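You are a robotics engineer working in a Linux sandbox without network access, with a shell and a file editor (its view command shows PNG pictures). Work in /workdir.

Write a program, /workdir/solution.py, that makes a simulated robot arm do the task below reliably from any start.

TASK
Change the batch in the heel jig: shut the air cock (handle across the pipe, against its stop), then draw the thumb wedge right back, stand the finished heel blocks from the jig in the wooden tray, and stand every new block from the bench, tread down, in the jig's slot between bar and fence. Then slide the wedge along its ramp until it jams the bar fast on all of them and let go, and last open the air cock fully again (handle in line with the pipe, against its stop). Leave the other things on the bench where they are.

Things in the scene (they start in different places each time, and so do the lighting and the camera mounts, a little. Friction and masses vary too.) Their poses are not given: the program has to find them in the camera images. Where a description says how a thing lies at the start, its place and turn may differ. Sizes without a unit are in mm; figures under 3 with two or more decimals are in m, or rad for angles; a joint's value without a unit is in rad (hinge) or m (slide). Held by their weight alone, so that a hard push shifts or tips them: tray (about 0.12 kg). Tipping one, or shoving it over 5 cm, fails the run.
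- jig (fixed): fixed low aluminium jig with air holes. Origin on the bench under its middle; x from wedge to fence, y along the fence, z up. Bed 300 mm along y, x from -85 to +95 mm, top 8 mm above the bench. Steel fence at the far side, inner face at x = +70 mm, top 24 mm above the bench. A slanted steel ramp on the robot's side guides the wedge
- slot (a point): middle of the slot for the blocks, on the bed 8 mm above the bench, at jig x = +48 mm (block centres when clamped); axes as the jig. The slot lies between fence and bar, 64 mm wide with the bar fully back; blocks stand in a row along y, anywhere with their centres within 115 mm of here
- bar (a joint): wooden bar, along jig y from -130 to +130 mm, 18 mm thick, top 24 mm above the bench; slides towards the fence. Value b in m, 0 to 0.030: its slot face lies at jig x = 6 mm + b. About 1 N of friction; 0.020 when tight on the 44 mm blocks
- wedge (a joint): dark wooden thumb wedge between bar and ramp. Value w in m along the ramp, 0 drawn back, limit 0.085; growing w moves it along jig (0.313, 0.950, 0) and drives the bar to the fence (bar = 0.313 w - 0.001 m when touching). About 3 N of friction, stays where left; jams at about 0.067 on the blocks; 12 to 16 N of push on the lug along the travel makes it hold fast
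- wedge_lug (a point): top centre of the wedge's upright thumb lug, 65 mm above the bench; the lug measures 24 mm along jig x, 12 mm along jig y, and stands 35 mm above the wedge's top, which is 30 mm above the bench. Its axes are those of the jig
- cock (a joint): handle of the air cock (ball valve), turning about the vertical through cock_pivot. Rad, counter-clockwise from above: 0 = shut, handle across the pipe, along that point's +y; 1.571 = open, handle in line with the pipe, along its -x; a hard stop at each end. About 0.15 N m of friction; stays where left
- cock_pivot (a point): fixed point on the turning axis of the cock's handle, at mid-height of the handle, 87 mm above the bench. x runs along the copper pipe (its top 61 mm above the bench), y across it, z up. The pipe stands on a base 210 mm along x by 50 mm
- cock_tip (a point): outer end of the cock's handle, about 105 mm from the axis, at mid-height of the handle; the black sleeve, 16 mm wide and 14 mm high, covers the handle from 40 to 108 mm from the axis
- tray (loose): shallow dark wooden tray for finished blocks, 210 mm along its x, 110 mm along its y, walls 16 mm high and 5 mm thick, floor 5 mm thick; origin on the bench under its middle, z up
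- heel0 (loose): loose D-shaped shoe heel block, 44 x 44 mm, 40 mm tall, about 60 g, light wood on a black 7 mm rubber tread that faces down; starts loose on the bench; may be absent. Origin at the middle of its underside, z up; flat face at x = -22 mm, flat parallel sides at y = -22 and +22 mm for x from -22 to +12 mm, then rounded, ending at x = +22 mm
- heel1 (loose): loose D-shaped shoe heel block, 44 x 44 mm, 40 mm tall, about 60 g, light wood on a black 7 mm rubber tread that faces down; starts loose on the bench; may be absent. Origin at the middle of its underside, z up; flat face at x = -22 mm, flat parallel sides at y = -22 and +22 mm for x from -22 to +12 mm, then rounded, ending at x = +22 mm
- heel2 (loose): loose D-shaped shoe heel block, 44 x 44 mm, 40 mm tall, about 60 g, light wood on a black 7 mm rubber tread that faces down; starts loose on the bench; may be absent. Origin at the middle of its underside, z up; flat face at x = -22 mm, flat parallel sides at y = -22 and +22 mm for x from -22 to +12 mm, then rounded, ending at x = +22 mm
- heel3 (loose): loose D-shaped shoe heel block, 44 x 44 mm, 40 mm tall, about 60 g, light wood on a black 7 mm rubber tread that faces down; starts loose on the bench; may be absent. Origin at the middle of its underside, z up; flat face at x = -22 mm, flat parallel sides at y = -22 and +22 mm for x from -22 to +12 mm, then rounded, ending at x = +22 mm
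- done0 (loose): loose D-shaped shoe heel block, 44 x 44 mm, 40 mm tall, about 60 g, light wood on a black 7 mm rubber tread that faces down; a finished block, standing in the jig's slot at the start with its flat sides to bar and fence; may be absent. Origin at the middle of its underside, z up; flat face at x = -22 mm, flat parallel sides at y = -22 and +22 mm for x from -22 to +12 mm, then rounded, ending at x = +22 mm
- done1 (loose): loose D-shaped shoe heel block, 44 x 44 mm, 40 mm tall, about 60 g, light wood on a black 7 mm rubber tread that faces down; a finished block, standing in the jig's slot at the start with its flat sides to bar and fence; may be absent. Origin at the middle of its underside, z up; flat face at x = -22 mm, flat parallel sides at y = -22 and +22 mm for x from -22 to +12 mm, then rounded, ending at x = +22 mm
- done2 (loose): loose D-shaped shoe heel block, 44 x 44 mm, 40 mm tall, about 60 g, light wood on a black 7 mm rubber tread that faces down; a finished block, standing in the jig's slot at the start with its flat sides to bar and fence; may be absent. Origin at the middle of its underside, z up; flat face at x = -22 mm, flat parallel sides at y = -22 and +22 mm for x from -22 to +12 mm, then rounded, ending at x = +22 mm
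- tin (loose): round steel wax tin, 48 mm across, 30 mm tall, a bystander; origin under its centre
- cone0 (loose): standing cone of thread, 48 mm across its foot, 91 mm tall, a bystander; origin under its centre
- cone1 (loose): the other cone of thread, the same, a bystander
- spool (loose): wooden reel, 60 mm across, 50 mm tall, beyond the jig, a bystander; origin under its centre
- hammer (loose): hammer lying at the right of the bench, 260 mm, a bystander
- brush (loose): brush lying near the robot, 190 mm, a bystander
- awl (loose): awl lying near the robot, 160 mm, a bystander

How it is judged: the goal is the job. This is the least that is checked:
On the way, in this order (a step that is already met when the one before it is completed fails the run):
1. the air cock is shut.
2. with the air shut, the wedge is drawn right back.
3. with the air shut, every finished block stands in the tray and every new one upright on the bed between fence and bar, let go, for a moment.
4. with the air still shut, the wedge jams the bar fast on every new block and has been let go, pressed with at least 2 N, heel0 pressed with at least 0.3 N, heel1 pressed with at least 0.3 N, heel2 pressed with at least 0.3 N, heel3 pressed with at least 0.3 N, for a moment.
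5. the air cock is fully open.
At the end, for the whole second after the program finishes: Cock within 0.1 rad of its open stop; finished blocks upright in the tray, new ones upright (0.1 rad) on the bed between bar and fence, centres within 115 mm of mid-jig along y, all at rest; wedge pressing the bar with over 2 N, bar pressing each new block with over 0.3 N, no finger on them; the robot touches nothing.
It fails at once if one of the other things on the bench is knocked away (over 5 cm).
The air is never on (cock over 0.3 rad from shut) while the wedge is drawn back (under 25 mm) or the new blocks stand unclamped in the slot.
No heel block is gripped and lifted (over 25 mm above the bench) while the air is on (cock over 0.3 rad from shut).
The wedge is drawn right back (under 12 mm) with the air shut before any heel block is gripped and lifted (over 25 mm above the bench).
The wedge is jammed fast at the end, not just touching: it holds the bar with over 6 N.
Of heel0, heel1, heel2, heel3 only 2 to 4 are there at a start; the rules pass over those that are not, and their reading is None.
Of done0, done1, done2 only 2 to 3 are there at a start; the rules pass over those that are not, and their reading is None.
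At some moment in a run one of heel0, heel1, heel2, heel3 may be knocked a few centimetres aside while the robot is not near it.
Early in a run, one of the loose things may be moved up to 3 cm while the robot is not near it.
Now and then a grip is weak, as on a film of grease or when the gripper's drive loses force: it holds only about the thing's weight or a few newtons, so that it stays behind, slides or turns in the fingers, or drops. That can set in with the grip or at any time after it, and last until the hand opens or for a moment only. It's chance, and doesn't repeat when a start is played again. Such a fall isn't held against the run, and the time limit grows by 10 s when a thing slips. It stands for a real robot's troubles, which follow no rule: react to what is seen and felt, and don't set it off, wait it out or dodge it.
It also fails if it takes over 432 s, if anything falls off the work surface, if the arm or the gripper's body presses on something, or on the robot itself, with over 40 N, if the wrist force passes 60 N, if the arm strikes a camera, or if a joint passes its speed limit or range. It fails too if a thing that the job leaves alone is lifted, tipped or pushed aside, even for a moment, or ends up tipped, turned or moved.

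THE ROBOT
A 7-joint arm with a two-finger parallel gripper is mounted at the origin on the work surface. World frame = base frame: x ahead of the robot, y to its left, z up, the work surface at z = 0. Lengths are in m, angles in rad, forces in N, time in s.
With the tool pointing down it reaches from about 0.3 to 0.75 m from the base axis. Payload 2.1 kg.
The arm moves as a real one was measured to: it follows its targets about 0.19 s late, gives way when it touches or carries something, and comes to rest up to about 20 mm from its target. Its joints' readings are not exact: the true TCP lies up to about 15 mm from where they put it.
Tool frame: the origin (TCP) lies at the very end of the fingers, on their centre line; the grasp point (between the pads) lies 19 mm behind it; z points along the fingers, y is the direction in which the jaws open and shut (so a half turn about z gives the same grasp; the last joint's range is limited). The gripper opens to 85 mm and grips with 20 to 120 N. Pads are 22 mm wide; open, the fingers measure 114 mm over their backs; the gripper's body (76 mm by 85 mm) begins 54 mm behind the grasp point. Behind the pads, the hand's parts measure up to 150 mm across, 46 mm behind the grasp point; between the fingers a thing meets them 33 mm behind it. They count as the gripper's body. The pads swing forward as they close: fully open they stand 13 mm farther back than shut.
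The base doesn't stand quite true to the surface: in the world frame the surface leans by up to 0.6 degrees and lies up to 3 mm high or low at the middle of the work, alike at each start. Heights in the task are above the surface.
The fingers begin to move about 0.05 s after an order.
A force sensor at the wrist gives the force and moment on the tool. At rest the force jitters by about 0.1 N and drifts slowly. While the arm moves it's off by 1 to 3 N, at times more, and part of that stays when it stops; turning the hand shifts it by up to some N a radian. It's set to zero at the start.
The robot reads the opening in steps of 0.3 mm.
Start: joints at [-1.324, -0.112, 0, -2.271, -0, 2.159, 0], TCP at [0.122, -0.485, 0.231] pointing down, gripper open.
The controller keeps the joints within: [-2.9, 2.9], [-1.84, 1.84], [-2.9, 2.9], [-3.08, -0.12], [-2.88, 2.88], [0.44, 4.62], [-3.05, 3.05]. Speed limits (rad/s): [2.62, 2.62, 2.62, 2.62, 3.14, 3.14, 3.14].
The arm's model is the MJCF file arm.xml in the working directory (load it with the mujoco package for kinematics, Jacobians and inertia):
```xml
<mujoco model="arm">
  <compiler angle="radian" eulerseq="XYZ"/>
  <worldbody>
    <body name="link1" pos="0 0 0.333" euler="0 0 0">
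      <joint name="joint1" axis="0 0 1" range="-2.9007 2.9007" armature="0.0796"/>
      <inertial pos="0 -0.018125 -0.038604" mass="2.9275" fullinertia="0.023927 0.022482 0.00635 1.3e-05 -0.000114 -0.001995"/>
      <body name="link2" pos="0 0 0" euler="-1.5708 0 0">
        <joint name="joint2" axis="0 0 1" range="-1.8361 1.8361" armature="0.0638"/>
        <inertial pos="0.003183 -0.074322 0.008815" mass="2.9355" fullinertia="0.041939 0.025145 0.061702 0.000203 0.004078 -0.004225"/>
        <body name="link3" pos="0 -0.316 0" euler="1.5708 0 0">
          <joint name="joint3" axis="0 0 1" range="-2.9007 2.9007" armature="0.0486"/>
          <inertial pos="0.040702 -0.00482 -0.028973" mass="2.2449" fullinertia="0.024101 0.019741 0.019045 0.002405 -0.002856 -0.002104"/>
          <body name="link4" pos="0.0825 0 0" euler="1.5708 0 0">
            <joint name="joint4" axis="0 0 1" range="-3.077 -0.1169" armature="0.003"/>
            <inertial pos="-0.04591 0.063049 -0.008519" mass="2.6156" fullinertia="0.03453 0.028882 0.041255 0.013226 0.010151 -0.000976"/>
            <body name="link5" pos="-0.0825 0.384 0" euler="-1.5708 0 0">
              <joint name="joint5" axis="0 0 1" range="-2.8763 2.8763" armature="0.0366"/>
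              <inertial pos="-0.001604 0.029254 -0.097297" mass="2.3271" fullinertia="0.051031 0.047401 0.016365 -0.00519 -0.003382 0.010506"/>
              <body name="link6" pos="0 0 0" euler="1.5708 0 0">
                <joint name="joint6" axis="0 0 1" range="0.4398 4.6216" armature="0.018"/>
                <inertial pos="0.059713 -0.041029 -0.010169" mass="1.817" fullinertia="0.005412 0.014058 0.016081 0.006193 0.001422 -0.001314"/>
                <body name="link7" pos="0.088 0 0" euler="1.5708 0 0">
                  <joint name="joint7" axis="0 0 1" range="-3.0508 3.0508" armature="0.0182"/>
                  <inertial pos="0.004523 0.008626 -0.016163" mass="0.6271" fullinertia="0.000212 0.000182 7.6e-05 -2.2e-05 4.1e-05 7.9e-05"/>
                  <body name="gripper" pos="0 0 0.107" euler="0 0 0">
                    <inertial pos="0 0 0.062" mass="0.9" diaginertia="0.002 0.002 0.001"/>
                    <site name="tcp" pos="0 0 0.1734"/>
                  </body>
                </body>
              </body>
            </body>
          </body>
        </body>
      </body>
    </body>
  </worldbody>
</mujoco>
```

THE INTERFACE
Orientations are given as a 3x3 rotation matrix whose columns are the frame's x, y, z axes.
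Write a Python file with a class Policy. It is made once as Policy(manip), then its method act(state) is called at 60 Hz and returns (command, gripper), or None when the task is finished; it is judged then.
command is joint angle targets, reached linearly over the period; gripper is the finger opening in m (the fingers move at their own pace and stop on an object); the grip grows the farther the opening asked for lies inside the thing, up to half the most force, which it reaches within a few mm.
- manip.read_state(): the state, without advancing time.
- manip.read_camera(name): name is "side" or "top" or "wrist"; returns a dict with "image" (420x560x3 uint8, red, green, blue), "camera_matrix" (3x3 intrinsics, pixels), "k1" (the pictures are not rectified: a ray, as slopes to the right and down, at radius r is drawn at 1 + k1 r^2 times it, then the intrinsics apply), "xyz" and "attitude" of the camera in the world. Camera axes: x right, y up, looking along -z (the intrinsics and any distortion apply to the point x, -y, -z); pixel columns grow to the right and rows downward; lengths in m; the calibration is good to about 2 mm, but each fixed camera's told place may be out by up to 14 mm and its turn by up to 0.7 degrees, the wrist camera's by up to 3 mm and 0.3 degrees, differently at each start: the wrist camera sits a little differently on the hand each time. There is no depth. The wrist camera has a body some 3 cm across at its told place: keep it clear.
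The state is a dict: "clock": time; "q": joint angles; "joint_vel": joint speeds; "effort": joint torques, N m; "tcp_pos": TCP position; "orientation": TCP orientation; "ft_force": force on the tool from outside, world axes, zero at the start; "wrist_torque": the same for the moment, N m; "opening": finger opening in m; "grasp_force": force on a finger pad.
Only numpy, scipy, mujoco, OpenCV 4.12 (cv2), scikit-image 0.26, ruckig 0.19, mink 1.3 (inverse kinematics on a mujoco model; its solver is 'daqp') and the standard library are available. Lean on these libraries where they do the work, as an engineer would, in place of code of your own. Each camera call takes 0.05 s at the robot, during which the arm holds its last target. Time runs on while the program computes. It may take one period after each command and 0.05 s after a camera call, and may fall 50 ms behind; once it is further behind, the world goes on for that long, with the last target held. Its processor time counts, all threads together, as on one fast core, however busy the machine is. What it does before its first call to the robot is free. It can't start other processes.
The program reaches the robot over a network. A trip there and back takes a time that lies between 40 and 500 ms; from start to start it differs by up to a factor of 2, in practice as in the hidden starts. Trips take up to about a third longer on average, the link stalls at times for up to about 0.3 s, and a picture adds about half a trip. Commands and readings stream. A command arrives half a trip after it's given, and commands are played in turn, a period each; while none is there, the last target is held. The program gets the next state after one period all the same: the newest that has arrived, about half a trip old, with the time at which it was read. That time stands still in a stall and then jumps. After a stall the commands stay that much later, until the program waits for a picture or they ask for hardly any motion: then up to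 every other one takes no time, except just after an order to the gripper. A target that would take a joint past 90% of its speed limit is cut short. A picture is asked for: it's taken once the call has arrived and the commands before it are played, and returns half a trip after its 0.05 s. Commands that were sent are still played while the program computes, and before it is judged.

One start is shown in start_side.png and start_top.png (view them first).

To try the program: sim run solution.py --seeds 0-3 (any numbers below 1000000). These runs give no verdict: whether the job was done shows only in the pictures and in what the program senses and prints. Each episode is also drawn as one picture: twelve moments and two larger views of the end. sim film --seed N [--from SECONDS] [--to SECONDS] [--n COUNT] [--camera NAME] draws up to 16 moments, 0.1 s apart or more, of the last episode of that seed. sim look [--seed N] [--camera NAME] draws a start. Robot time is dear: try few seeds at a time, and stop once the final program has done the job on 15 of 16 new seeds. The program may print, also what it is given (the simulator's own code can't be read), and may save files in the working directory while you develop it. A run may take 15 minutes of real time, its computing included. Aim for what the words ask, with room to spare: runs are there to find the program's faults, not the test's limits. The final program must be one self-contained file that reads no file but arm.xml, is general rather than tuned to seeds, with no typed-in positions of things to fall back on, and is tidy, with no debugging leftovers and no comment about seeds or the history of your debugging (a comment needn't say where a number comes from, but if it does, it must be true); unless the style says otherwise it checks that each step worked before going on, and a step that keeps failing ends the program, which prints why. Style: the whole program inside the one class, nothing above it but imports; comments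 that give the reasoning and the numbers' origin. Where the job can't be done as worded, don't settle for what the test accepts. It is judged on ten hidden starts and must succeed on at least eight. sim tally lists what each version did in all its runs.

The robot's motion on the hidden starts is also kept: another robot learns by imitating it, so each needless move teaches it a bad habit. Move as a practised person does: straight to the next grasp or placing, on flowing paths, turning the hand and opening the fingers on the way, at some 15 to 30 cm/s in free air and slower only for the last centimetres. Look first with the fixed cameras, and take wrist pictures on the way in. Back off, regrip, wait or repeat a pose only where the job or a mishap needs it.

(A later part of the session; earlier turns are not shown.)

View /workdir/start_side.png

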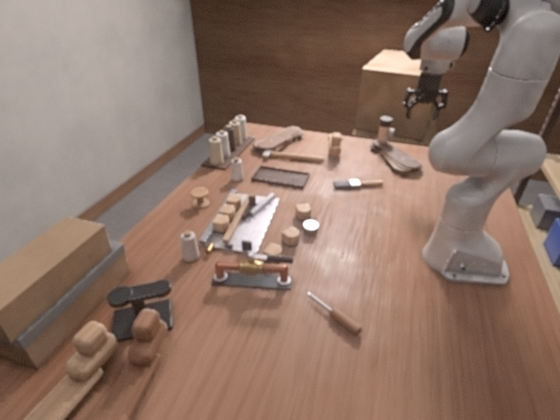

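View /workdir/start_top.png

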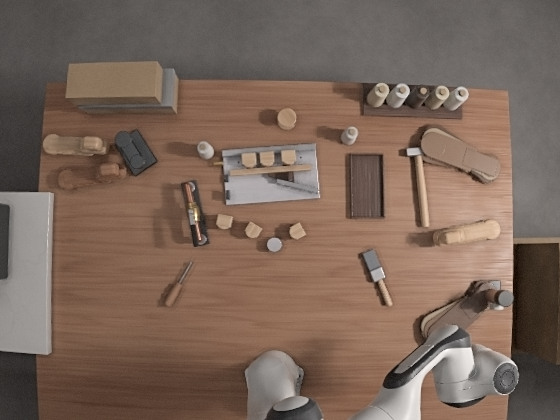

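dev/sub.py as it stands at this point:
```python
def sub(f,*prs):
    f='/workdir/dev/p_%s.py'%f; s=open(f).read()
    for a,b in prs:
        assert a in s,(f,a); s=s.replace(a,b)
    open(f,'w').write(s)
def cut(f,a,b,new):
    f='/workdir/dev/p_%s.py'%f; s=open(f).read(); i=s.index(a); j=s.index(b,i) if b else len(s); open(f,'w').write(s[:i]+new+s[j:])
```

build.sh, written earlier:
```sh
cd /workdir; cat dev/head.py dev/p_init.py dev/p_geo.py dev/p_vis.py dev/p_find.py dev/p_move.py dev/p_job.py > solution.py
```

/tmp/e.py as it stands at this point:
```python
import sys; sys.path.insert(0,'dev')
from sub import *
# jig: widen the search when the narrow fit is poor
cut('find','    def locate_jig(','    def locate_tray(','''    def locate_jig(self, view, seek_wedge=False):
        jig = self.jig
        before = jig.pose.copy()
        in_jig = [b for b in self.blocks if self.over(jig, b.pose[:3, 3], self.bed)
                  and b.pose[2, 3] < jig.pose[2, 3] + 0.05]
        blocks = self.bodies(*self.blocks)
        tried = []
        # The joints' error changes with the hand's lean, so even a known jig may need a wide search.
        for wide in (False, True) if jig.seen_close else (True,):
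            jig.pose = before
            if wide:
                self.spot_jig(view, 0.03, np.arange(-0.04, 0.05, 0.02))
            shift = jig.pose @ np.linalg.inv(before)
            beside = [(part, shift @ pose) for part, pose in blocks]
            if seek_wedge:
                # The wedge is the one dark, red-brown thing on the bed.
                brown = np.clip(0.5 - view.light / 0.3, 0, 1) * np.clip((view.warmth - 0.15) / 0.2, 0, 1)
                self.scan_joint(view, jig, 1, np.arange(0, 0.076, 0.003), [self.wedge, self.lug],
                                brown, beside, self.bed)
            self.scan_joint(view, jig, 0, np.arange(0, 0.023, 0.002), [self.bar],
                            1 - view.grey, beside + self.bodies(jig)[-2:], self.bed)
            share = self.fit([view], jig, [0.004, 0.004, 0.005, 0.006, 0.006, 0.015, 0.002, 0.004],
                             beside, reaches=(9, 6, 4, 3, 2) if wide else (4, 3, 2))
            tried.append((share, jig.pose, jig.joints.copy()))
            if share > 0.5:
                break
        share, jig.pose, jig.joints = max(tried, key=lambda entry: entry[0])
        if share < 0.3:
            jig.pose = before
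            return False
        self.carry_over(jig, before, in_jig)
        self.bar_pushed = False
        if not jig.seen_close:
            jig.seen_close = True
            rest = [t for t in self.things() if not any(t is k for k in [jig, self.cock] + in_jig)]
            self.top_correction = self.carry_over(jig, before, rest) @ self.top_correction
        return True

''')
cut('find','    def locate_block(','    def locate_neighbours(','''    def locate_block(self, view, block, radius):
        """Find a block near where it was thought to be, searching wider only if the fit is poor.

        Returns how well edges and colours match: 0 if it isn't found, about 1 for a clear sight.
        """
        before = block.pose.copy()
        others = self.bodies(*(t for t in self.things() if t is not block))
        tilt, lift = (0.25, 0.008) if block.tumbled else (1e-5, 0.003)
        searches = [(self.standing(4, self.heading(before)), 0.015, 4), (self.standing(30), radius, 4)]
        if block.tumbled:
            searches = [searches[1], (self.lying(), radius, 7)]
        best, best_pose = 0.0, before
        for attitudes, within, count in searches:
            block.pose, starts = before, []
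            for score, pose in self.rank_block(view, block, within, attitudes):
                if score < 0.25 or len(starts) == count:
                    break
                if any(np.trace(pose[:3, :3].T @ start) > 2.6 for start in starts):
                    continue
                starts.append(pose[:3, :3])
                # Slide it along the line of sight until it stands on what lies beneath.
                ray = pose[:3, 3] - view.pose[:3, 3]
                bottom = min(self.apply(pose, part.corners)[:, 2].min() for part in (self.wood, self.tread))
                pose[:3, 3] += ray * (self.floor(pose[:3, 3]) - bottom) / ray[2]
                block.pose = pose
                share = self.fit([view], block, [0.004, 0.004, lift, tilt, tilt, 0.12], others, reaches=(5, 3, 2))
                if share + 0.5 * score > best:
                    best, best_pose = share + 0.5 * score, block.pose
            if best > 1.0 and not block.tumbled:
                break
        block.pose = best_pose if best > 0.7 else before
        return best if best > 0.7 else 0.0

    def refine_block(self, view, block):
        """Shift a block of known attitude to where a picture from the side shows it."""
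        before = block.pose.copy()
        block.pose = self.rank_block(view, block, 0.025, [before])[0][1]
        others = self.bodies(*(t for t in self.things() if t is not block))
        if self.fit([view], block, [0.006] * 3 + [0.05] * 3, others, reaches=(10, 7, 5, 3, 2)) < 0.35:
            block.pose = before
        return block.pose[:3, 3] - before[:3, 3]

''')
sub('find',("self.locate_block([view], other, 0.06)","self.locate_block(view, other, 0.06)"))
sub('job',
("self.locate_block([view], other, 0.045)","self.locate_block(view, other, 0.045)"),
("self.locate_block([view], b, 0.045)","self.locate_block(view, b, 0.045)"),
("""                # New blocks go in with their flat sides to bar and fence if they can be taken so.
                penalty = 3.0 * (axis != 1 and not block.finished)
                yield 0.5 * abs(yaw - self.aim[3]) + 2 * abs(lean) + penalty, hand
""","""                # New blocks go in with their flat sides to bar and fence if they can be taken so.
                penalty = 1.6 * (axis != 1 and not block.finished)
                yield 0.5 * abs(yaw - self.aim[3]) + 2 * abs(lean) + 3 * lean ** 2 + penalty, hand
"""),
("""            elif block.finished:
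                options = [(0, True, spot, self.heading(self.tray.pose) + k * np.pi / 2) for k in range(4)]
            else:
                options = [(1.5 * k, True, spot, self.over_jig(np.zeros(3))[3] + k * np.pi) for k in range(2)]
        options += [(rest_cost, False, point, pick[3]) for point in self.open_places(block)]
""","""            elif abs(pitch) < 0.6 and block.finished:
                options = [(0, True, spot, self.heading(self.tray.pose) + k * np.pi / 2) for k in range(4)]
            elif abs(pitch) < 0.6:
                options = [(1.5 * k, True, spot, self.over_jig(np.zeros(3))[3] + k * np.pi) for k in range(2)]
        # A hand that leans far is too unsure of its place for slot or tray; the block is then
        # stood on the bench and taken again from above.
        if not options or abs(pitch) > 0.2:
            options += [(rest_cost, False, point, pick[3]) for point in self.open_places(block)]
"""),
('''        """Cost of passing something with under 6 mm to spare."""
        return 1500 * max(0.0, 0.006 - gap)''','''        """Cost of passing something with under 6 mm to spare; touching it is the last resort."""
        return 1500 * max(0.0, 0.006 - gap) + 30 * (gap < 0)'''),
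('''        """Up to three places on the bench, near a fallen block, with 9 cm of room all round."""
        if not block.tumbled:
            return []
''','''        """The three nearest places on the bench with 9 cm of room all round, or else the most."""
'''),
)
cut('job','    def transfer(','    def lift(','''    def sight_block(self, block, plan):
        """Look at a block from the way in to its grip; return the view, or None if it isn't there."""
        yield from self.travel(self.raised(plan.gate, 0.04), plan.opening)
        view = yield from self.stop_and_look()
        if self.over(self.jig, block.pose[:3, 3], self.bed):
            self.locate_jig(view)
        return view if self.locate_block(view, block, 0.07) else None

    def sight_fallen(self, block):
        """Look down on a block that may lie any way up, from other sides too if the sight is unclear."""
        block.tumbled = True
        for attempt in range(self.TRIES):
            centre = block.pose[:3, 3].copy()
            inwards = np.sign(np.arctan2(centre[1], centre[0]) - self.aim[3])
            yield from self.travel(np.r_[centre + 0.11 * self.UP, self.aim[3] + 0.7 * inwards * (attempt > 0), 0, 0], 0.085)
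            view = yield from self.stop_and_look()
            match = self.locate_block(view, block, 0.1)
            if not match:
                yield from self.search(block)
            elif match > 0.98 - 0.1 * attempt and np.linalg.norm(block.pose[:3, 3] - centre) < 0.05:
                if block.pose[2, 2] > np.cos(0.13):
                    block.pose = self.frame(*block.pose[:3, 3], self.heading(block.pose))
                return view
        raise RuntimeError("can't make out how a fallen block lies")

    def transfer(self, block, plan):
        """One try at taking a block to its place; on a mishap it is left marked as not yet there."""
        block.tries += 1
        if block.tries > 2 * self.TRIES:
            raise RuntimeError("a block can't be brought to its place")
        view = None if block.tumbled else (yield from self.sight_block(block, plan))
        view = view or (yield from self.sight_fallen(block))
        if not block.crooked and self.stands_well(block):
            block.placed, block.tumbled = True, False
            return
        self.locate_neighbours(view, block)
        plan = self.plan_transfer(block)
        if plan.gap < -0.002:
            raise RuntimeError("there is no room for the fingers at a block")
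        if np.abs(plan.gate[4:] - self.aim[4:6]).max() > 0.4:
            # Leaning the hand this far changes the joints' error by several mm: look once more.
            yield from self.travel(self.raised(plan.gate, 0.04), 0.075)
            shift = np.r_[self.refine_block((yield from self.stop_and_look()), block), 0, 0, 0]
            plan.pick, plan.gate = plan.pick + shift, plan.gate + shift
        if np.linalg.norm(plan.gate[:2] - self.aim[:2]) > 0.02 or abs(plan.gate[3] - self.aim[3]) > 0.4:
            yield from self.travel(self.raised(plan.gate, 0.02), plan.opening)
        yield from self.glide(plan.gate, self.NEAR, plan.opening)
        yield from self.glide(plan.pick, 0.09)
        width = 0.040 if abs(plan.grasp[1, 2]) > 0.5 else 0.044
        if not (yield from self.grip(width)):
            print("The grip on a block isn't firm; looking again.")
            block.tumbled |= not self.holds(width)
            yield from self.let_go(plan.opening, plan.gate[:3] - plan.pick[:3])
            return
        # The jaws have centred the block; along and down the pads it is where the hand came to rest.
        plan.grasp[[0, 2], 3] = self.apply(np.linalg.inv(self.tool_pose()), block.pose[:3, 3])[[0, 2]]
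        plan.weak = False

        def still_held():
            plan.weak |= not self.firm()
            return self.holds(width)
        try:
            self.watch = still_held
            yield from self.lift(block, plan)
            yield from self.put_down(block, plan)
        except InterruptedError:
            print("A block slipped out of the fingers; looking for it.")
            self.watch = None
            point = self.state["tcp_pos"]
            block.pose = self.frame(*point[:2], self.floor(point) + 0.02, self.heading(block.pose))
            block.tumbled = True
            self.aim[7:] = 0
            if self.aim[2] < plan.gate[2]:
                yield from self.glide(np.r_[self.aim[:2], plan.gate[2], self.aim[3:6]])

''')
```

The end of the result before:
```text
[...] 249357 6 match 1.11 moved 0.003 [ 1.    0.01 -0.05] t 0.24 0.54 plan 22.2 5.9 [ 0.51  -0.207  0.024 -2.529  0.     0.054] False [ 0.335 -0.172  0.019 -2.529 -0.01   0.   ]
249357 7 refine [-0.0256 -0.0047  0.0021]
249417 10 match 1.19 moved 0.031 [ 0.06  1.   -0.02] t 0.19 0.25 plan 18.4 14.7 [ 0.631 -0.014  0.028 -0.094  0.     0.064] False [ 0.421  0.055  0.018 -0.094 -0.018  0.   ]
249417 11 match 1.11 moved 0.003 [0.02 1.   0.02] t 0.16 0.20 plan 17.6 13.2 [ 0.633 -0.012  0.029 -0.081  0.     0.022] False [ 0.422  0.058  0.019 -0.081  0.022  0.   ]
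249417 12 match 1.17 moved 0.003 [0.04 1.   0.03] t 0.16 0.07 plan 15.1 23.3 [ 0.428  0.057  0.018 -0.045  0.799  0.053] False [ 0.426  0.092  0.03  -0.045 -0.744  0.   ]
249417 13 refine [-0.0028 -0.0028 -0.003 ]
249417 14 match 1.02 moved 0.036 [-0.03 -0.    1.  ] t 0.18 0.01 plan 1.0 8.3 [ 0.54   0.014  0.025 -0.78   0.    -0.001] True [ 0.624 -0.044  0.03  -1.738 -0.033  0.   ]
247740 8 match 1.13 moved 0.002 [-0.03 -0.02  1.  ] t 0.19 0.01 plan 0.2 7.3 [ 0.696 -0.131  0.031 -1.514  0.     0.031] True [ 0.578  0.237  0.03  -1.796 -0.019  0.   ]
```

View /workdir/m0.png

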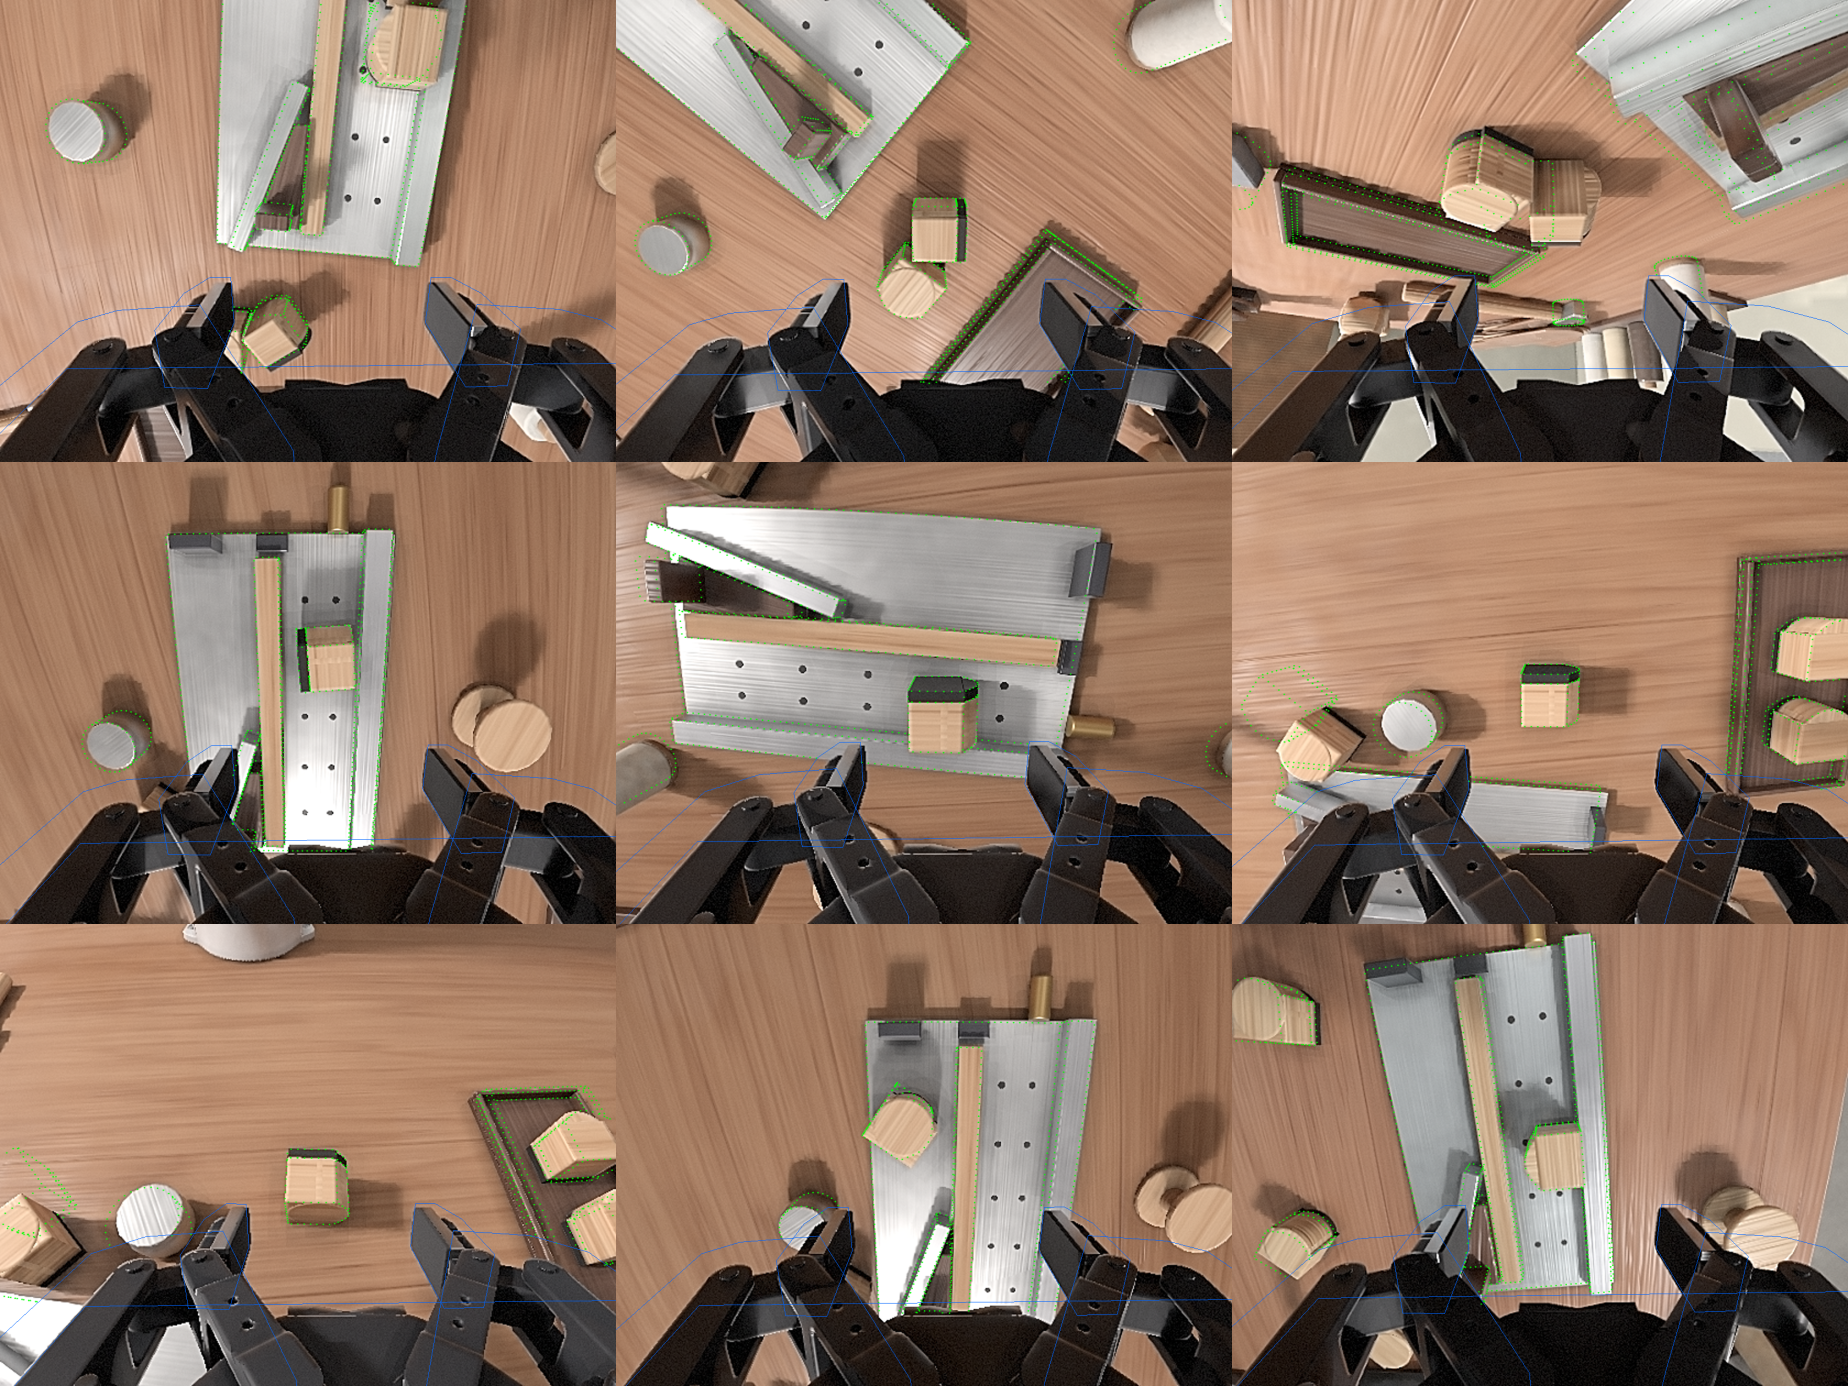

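```bash
cd /workdir && cat > /tmp/e.py <<'E'
import sys; sys.path.insert(0,'dev')
from sub import *
sub('find',("self.rank_block(view, block, 0.025, [before])","self.rank_block(view, block, 0.015, [before])"))
sub('job',("""                if block.pose[2, 2] > np.cos(0.13):
                    block.pose = self.frame(*block.pose[:3, 3], self.heading(block.pose))
""","""                # A face that seems nearly level is level.
                normal = max([*block.pose[:3, :3].T, *-block.pose[:3, :3].T], key=lambda n: n[2])
                if normal[2] > np.cos(0.13):
                    level = Rotation.align_vectors(self.UP, normal)[0].as_matrix()
                    block.pose[:3, :3] = level @ block.pose[:3, :3]
"""))
E
python /tmp/e.py && sh dev/build.sh
cat dev/dbg.py > dev/probe.py; cat >> dev/probe.py <<'E'
Dbg=Policy
class Policy(Dbg):
    def grasps(s,b):
        n=sum(k.placed and not k.finished for k in s.blocks)
        for c,h in super().grasps(b):
            y=abs(s.tool_frame(h)[:3,1]@b.pose[:3,1])>.7
            yield c+(4 if y and n==1 and not b.finished else 0),h
    def turn_cock(s,goal,name):
        if goal:
            for b in [b for b in s.blocks if not b.finished]:
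                l=s.apply(np.linalg.inv(s.jig.pose),b.pose[:3,3])
                pick=s.over_jig([0.048,l[1],0.031])
                yield from s.travel(s.raised(pick,0.05),0.054)
                yield from s.settle(); s.tare()
                yield from s.glide(pick,0.08)
                yield from s.grip(0.044)
                yield from s.settle()
                p0=s.state['tcp_pos'].copy(); f0=s.jig.pose[:3,:3].T@s.pushing()
                for up in (9,12,14):
                    yield from s.glide(force=up*s.UP-2*s.jig.pose[:3,0]*f0[0])
                    yield from s.settle(); yield from s.settle()
                    rise=1000*(s.state['tcp_pos'][2]-p0[2])
                    print('PROBE y %.0f turn %.2f rise %.1f mm force'%(l[1]*1000,s.wrap(s.heading(b.pose)-s.heading(s.jig.pose)),rise),np.round(s.jig.pose[:3,:3].T@s.pushing(),1),round(s.state['grasp_force']))
                    if rise>1.5: break
                yield from s.glide(force=-(14 if rise>1.5 else 1)*s.UP); yield from s.settle()
                yield from s.let_go(0.054,0.04*s.UP)
        yield from super().turn_cock(goal,name)
E
(sim run dev/probe.py --seeds 32 > /tmp/a.txt 2>&1; sim run dev/drop.py --seeds 12,13,14 > /tmp/b.txt 2>&1); cat /tmp/a.txt /tmp/b.txt
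```

```text
seed 32: ran (118.55 s, 3.05 s of it while the program computed)
  peaks (forces smoothed over 0.04 s; joint_speed as a share of its limit): {'wrist_N': 14.22, 'joint_speed': 0.53}
  printed:
    PROBE y 84 turn -1.59 rise 0.1 mm force [1.1 0.3 1.5] 64
    PROBE y 84 turn -1.59 rise 0.2 mm force [0.2 0.3 5. ] 64
    PROBE y 84 turn -1.59 rise 0.3 mm force [-0.1  0.2  7.2] 64
    PROBE y -31 turn 1.57 rise 0.1 mm force [ 1.5 -0.5  0.5] 65
    PROBE y -31 turn 1.57 rise 0.2 mm force [ 0.6 -0.5  3.9] 65
    PROBE y -31 turn 1.57 rise 0.3 mm force [ 0.1 -0.6  6.4] 64
    PROBE y -90 turn -1.57 rise 0.1 mm force [ 1.4 -0.3  1.2] 64
    PROBE y -90 turn -1.57 rise 0.2 mm force [ 0.7 -0.5  4.6] 64
    PROBE y -90 turn -1.57 rise 0.3 mm force [ 0.3 -0.3  6.7] 64
    PROBE y 27 turn -3.13 rise 0.1 mm force [1.7 0.4 0.8] 62
    PROBE y 27 turn -3.13 rise 0.2 mm force [1.  0.3 4. ] 62
    PROBE y 27 turn -3.13 rise 0.3 mm force [1.1 0.2 6.3] 61
    Batch changed in 117 s.
    data/run_17992252149.pkl trip 0.21 wc [ 0.  -0.6  2. ]
seed 32 drawn, picture: /workdir/pics/film_14_32.png
1 run
seed 12: ran (134.31 s, 5.19 s of it while the program computed)
  peaks (forces smoothed over 0.04 s; joint_speed as a share of its limit): {'wrist_N': 14.97, 'joint_speed': 0.72}
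  printed:
    INJECT 22.2 [ 0.414 -0.305  0.088]
    A block slipped out of the fingers; looking for it.
    INJECT 44.3 [ 0.525 -0.324  0.093]
    A block slipped out of the fingers; looking for it.
    INJECT 51.8 [ 0.356 -0.157  0.056]
    A block slipped out of the fingers; looking for it.
    A block doesn't look right in its place; taking a closer look.
    The bar stopped short: a block stands askew. Setting it straight.
    Batch changed in 133 s.
    data/run_17992254081.pkl trip 0.31 wc [ 0.8 -0.5  2.7]
seed 13: ran (104.43 s, 4.24 s of it while the program computed)
  peaks (forces smoothed over 0.04 s; joint_speed as a share of its limit): {'wrist_N': 15.22, 'joint_speed': 0.53}
  printed:
    A block slipped out of the fingers; looking for it.
    INJECT 50.2 [ 0.537 -0.096  0.112]
    A block slipped out of the fingers; looking for it.
    INJECT 66.8 [ 0.591 -0.023  0.108]
    A block slipped out of the fingers; looking for it.
    The grip on a block isn't firm; looking again.
    INJECT 83.9 [0.422 0.122 0.021]
    A block slipped out of the fingers; looking for it.
    A block doesn't look right in its place; taking a closer look.
    Stopped at 102 s: a block is nowhere to be seen
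    data/run_17992254084.pkl trip 0.36 wc [-0.4  1.2  2.2]
seed 14: ran (85.02 s, 3.98 s of it while the program computed)
  peaks (forces smoothed over 0.04 s; joint_speed as a share of its limit): {'wrist_N': 16.83, 'joint_speed': 0.54}
  printed:
    INJECT 41.9 [0.598 0.031 0.093]
    A block slipped out of the fingers; looking for it.
    INJECT 48.2 [0.588 0.212 0.037]
    A block slipped out of the fingers; looking for it.
    INJECT 54.5 [0.597 0.208 0.02 ]
    A block slipped out of the fingers; looking for it.
    Stopped at 83 s: a block can't be brought to its place
    data/run_17992254013.pkl trip 0.23 wc [-1.5  0.5  1. ]
seed 12 drawn, picture: /workdir/pics/film_17_12.png
seed 13 drawn, picture: /workdir/pics/film_17_13.png
seed 14 drawn, picture: /workdir/pics/film_17_14.png
3 run
```

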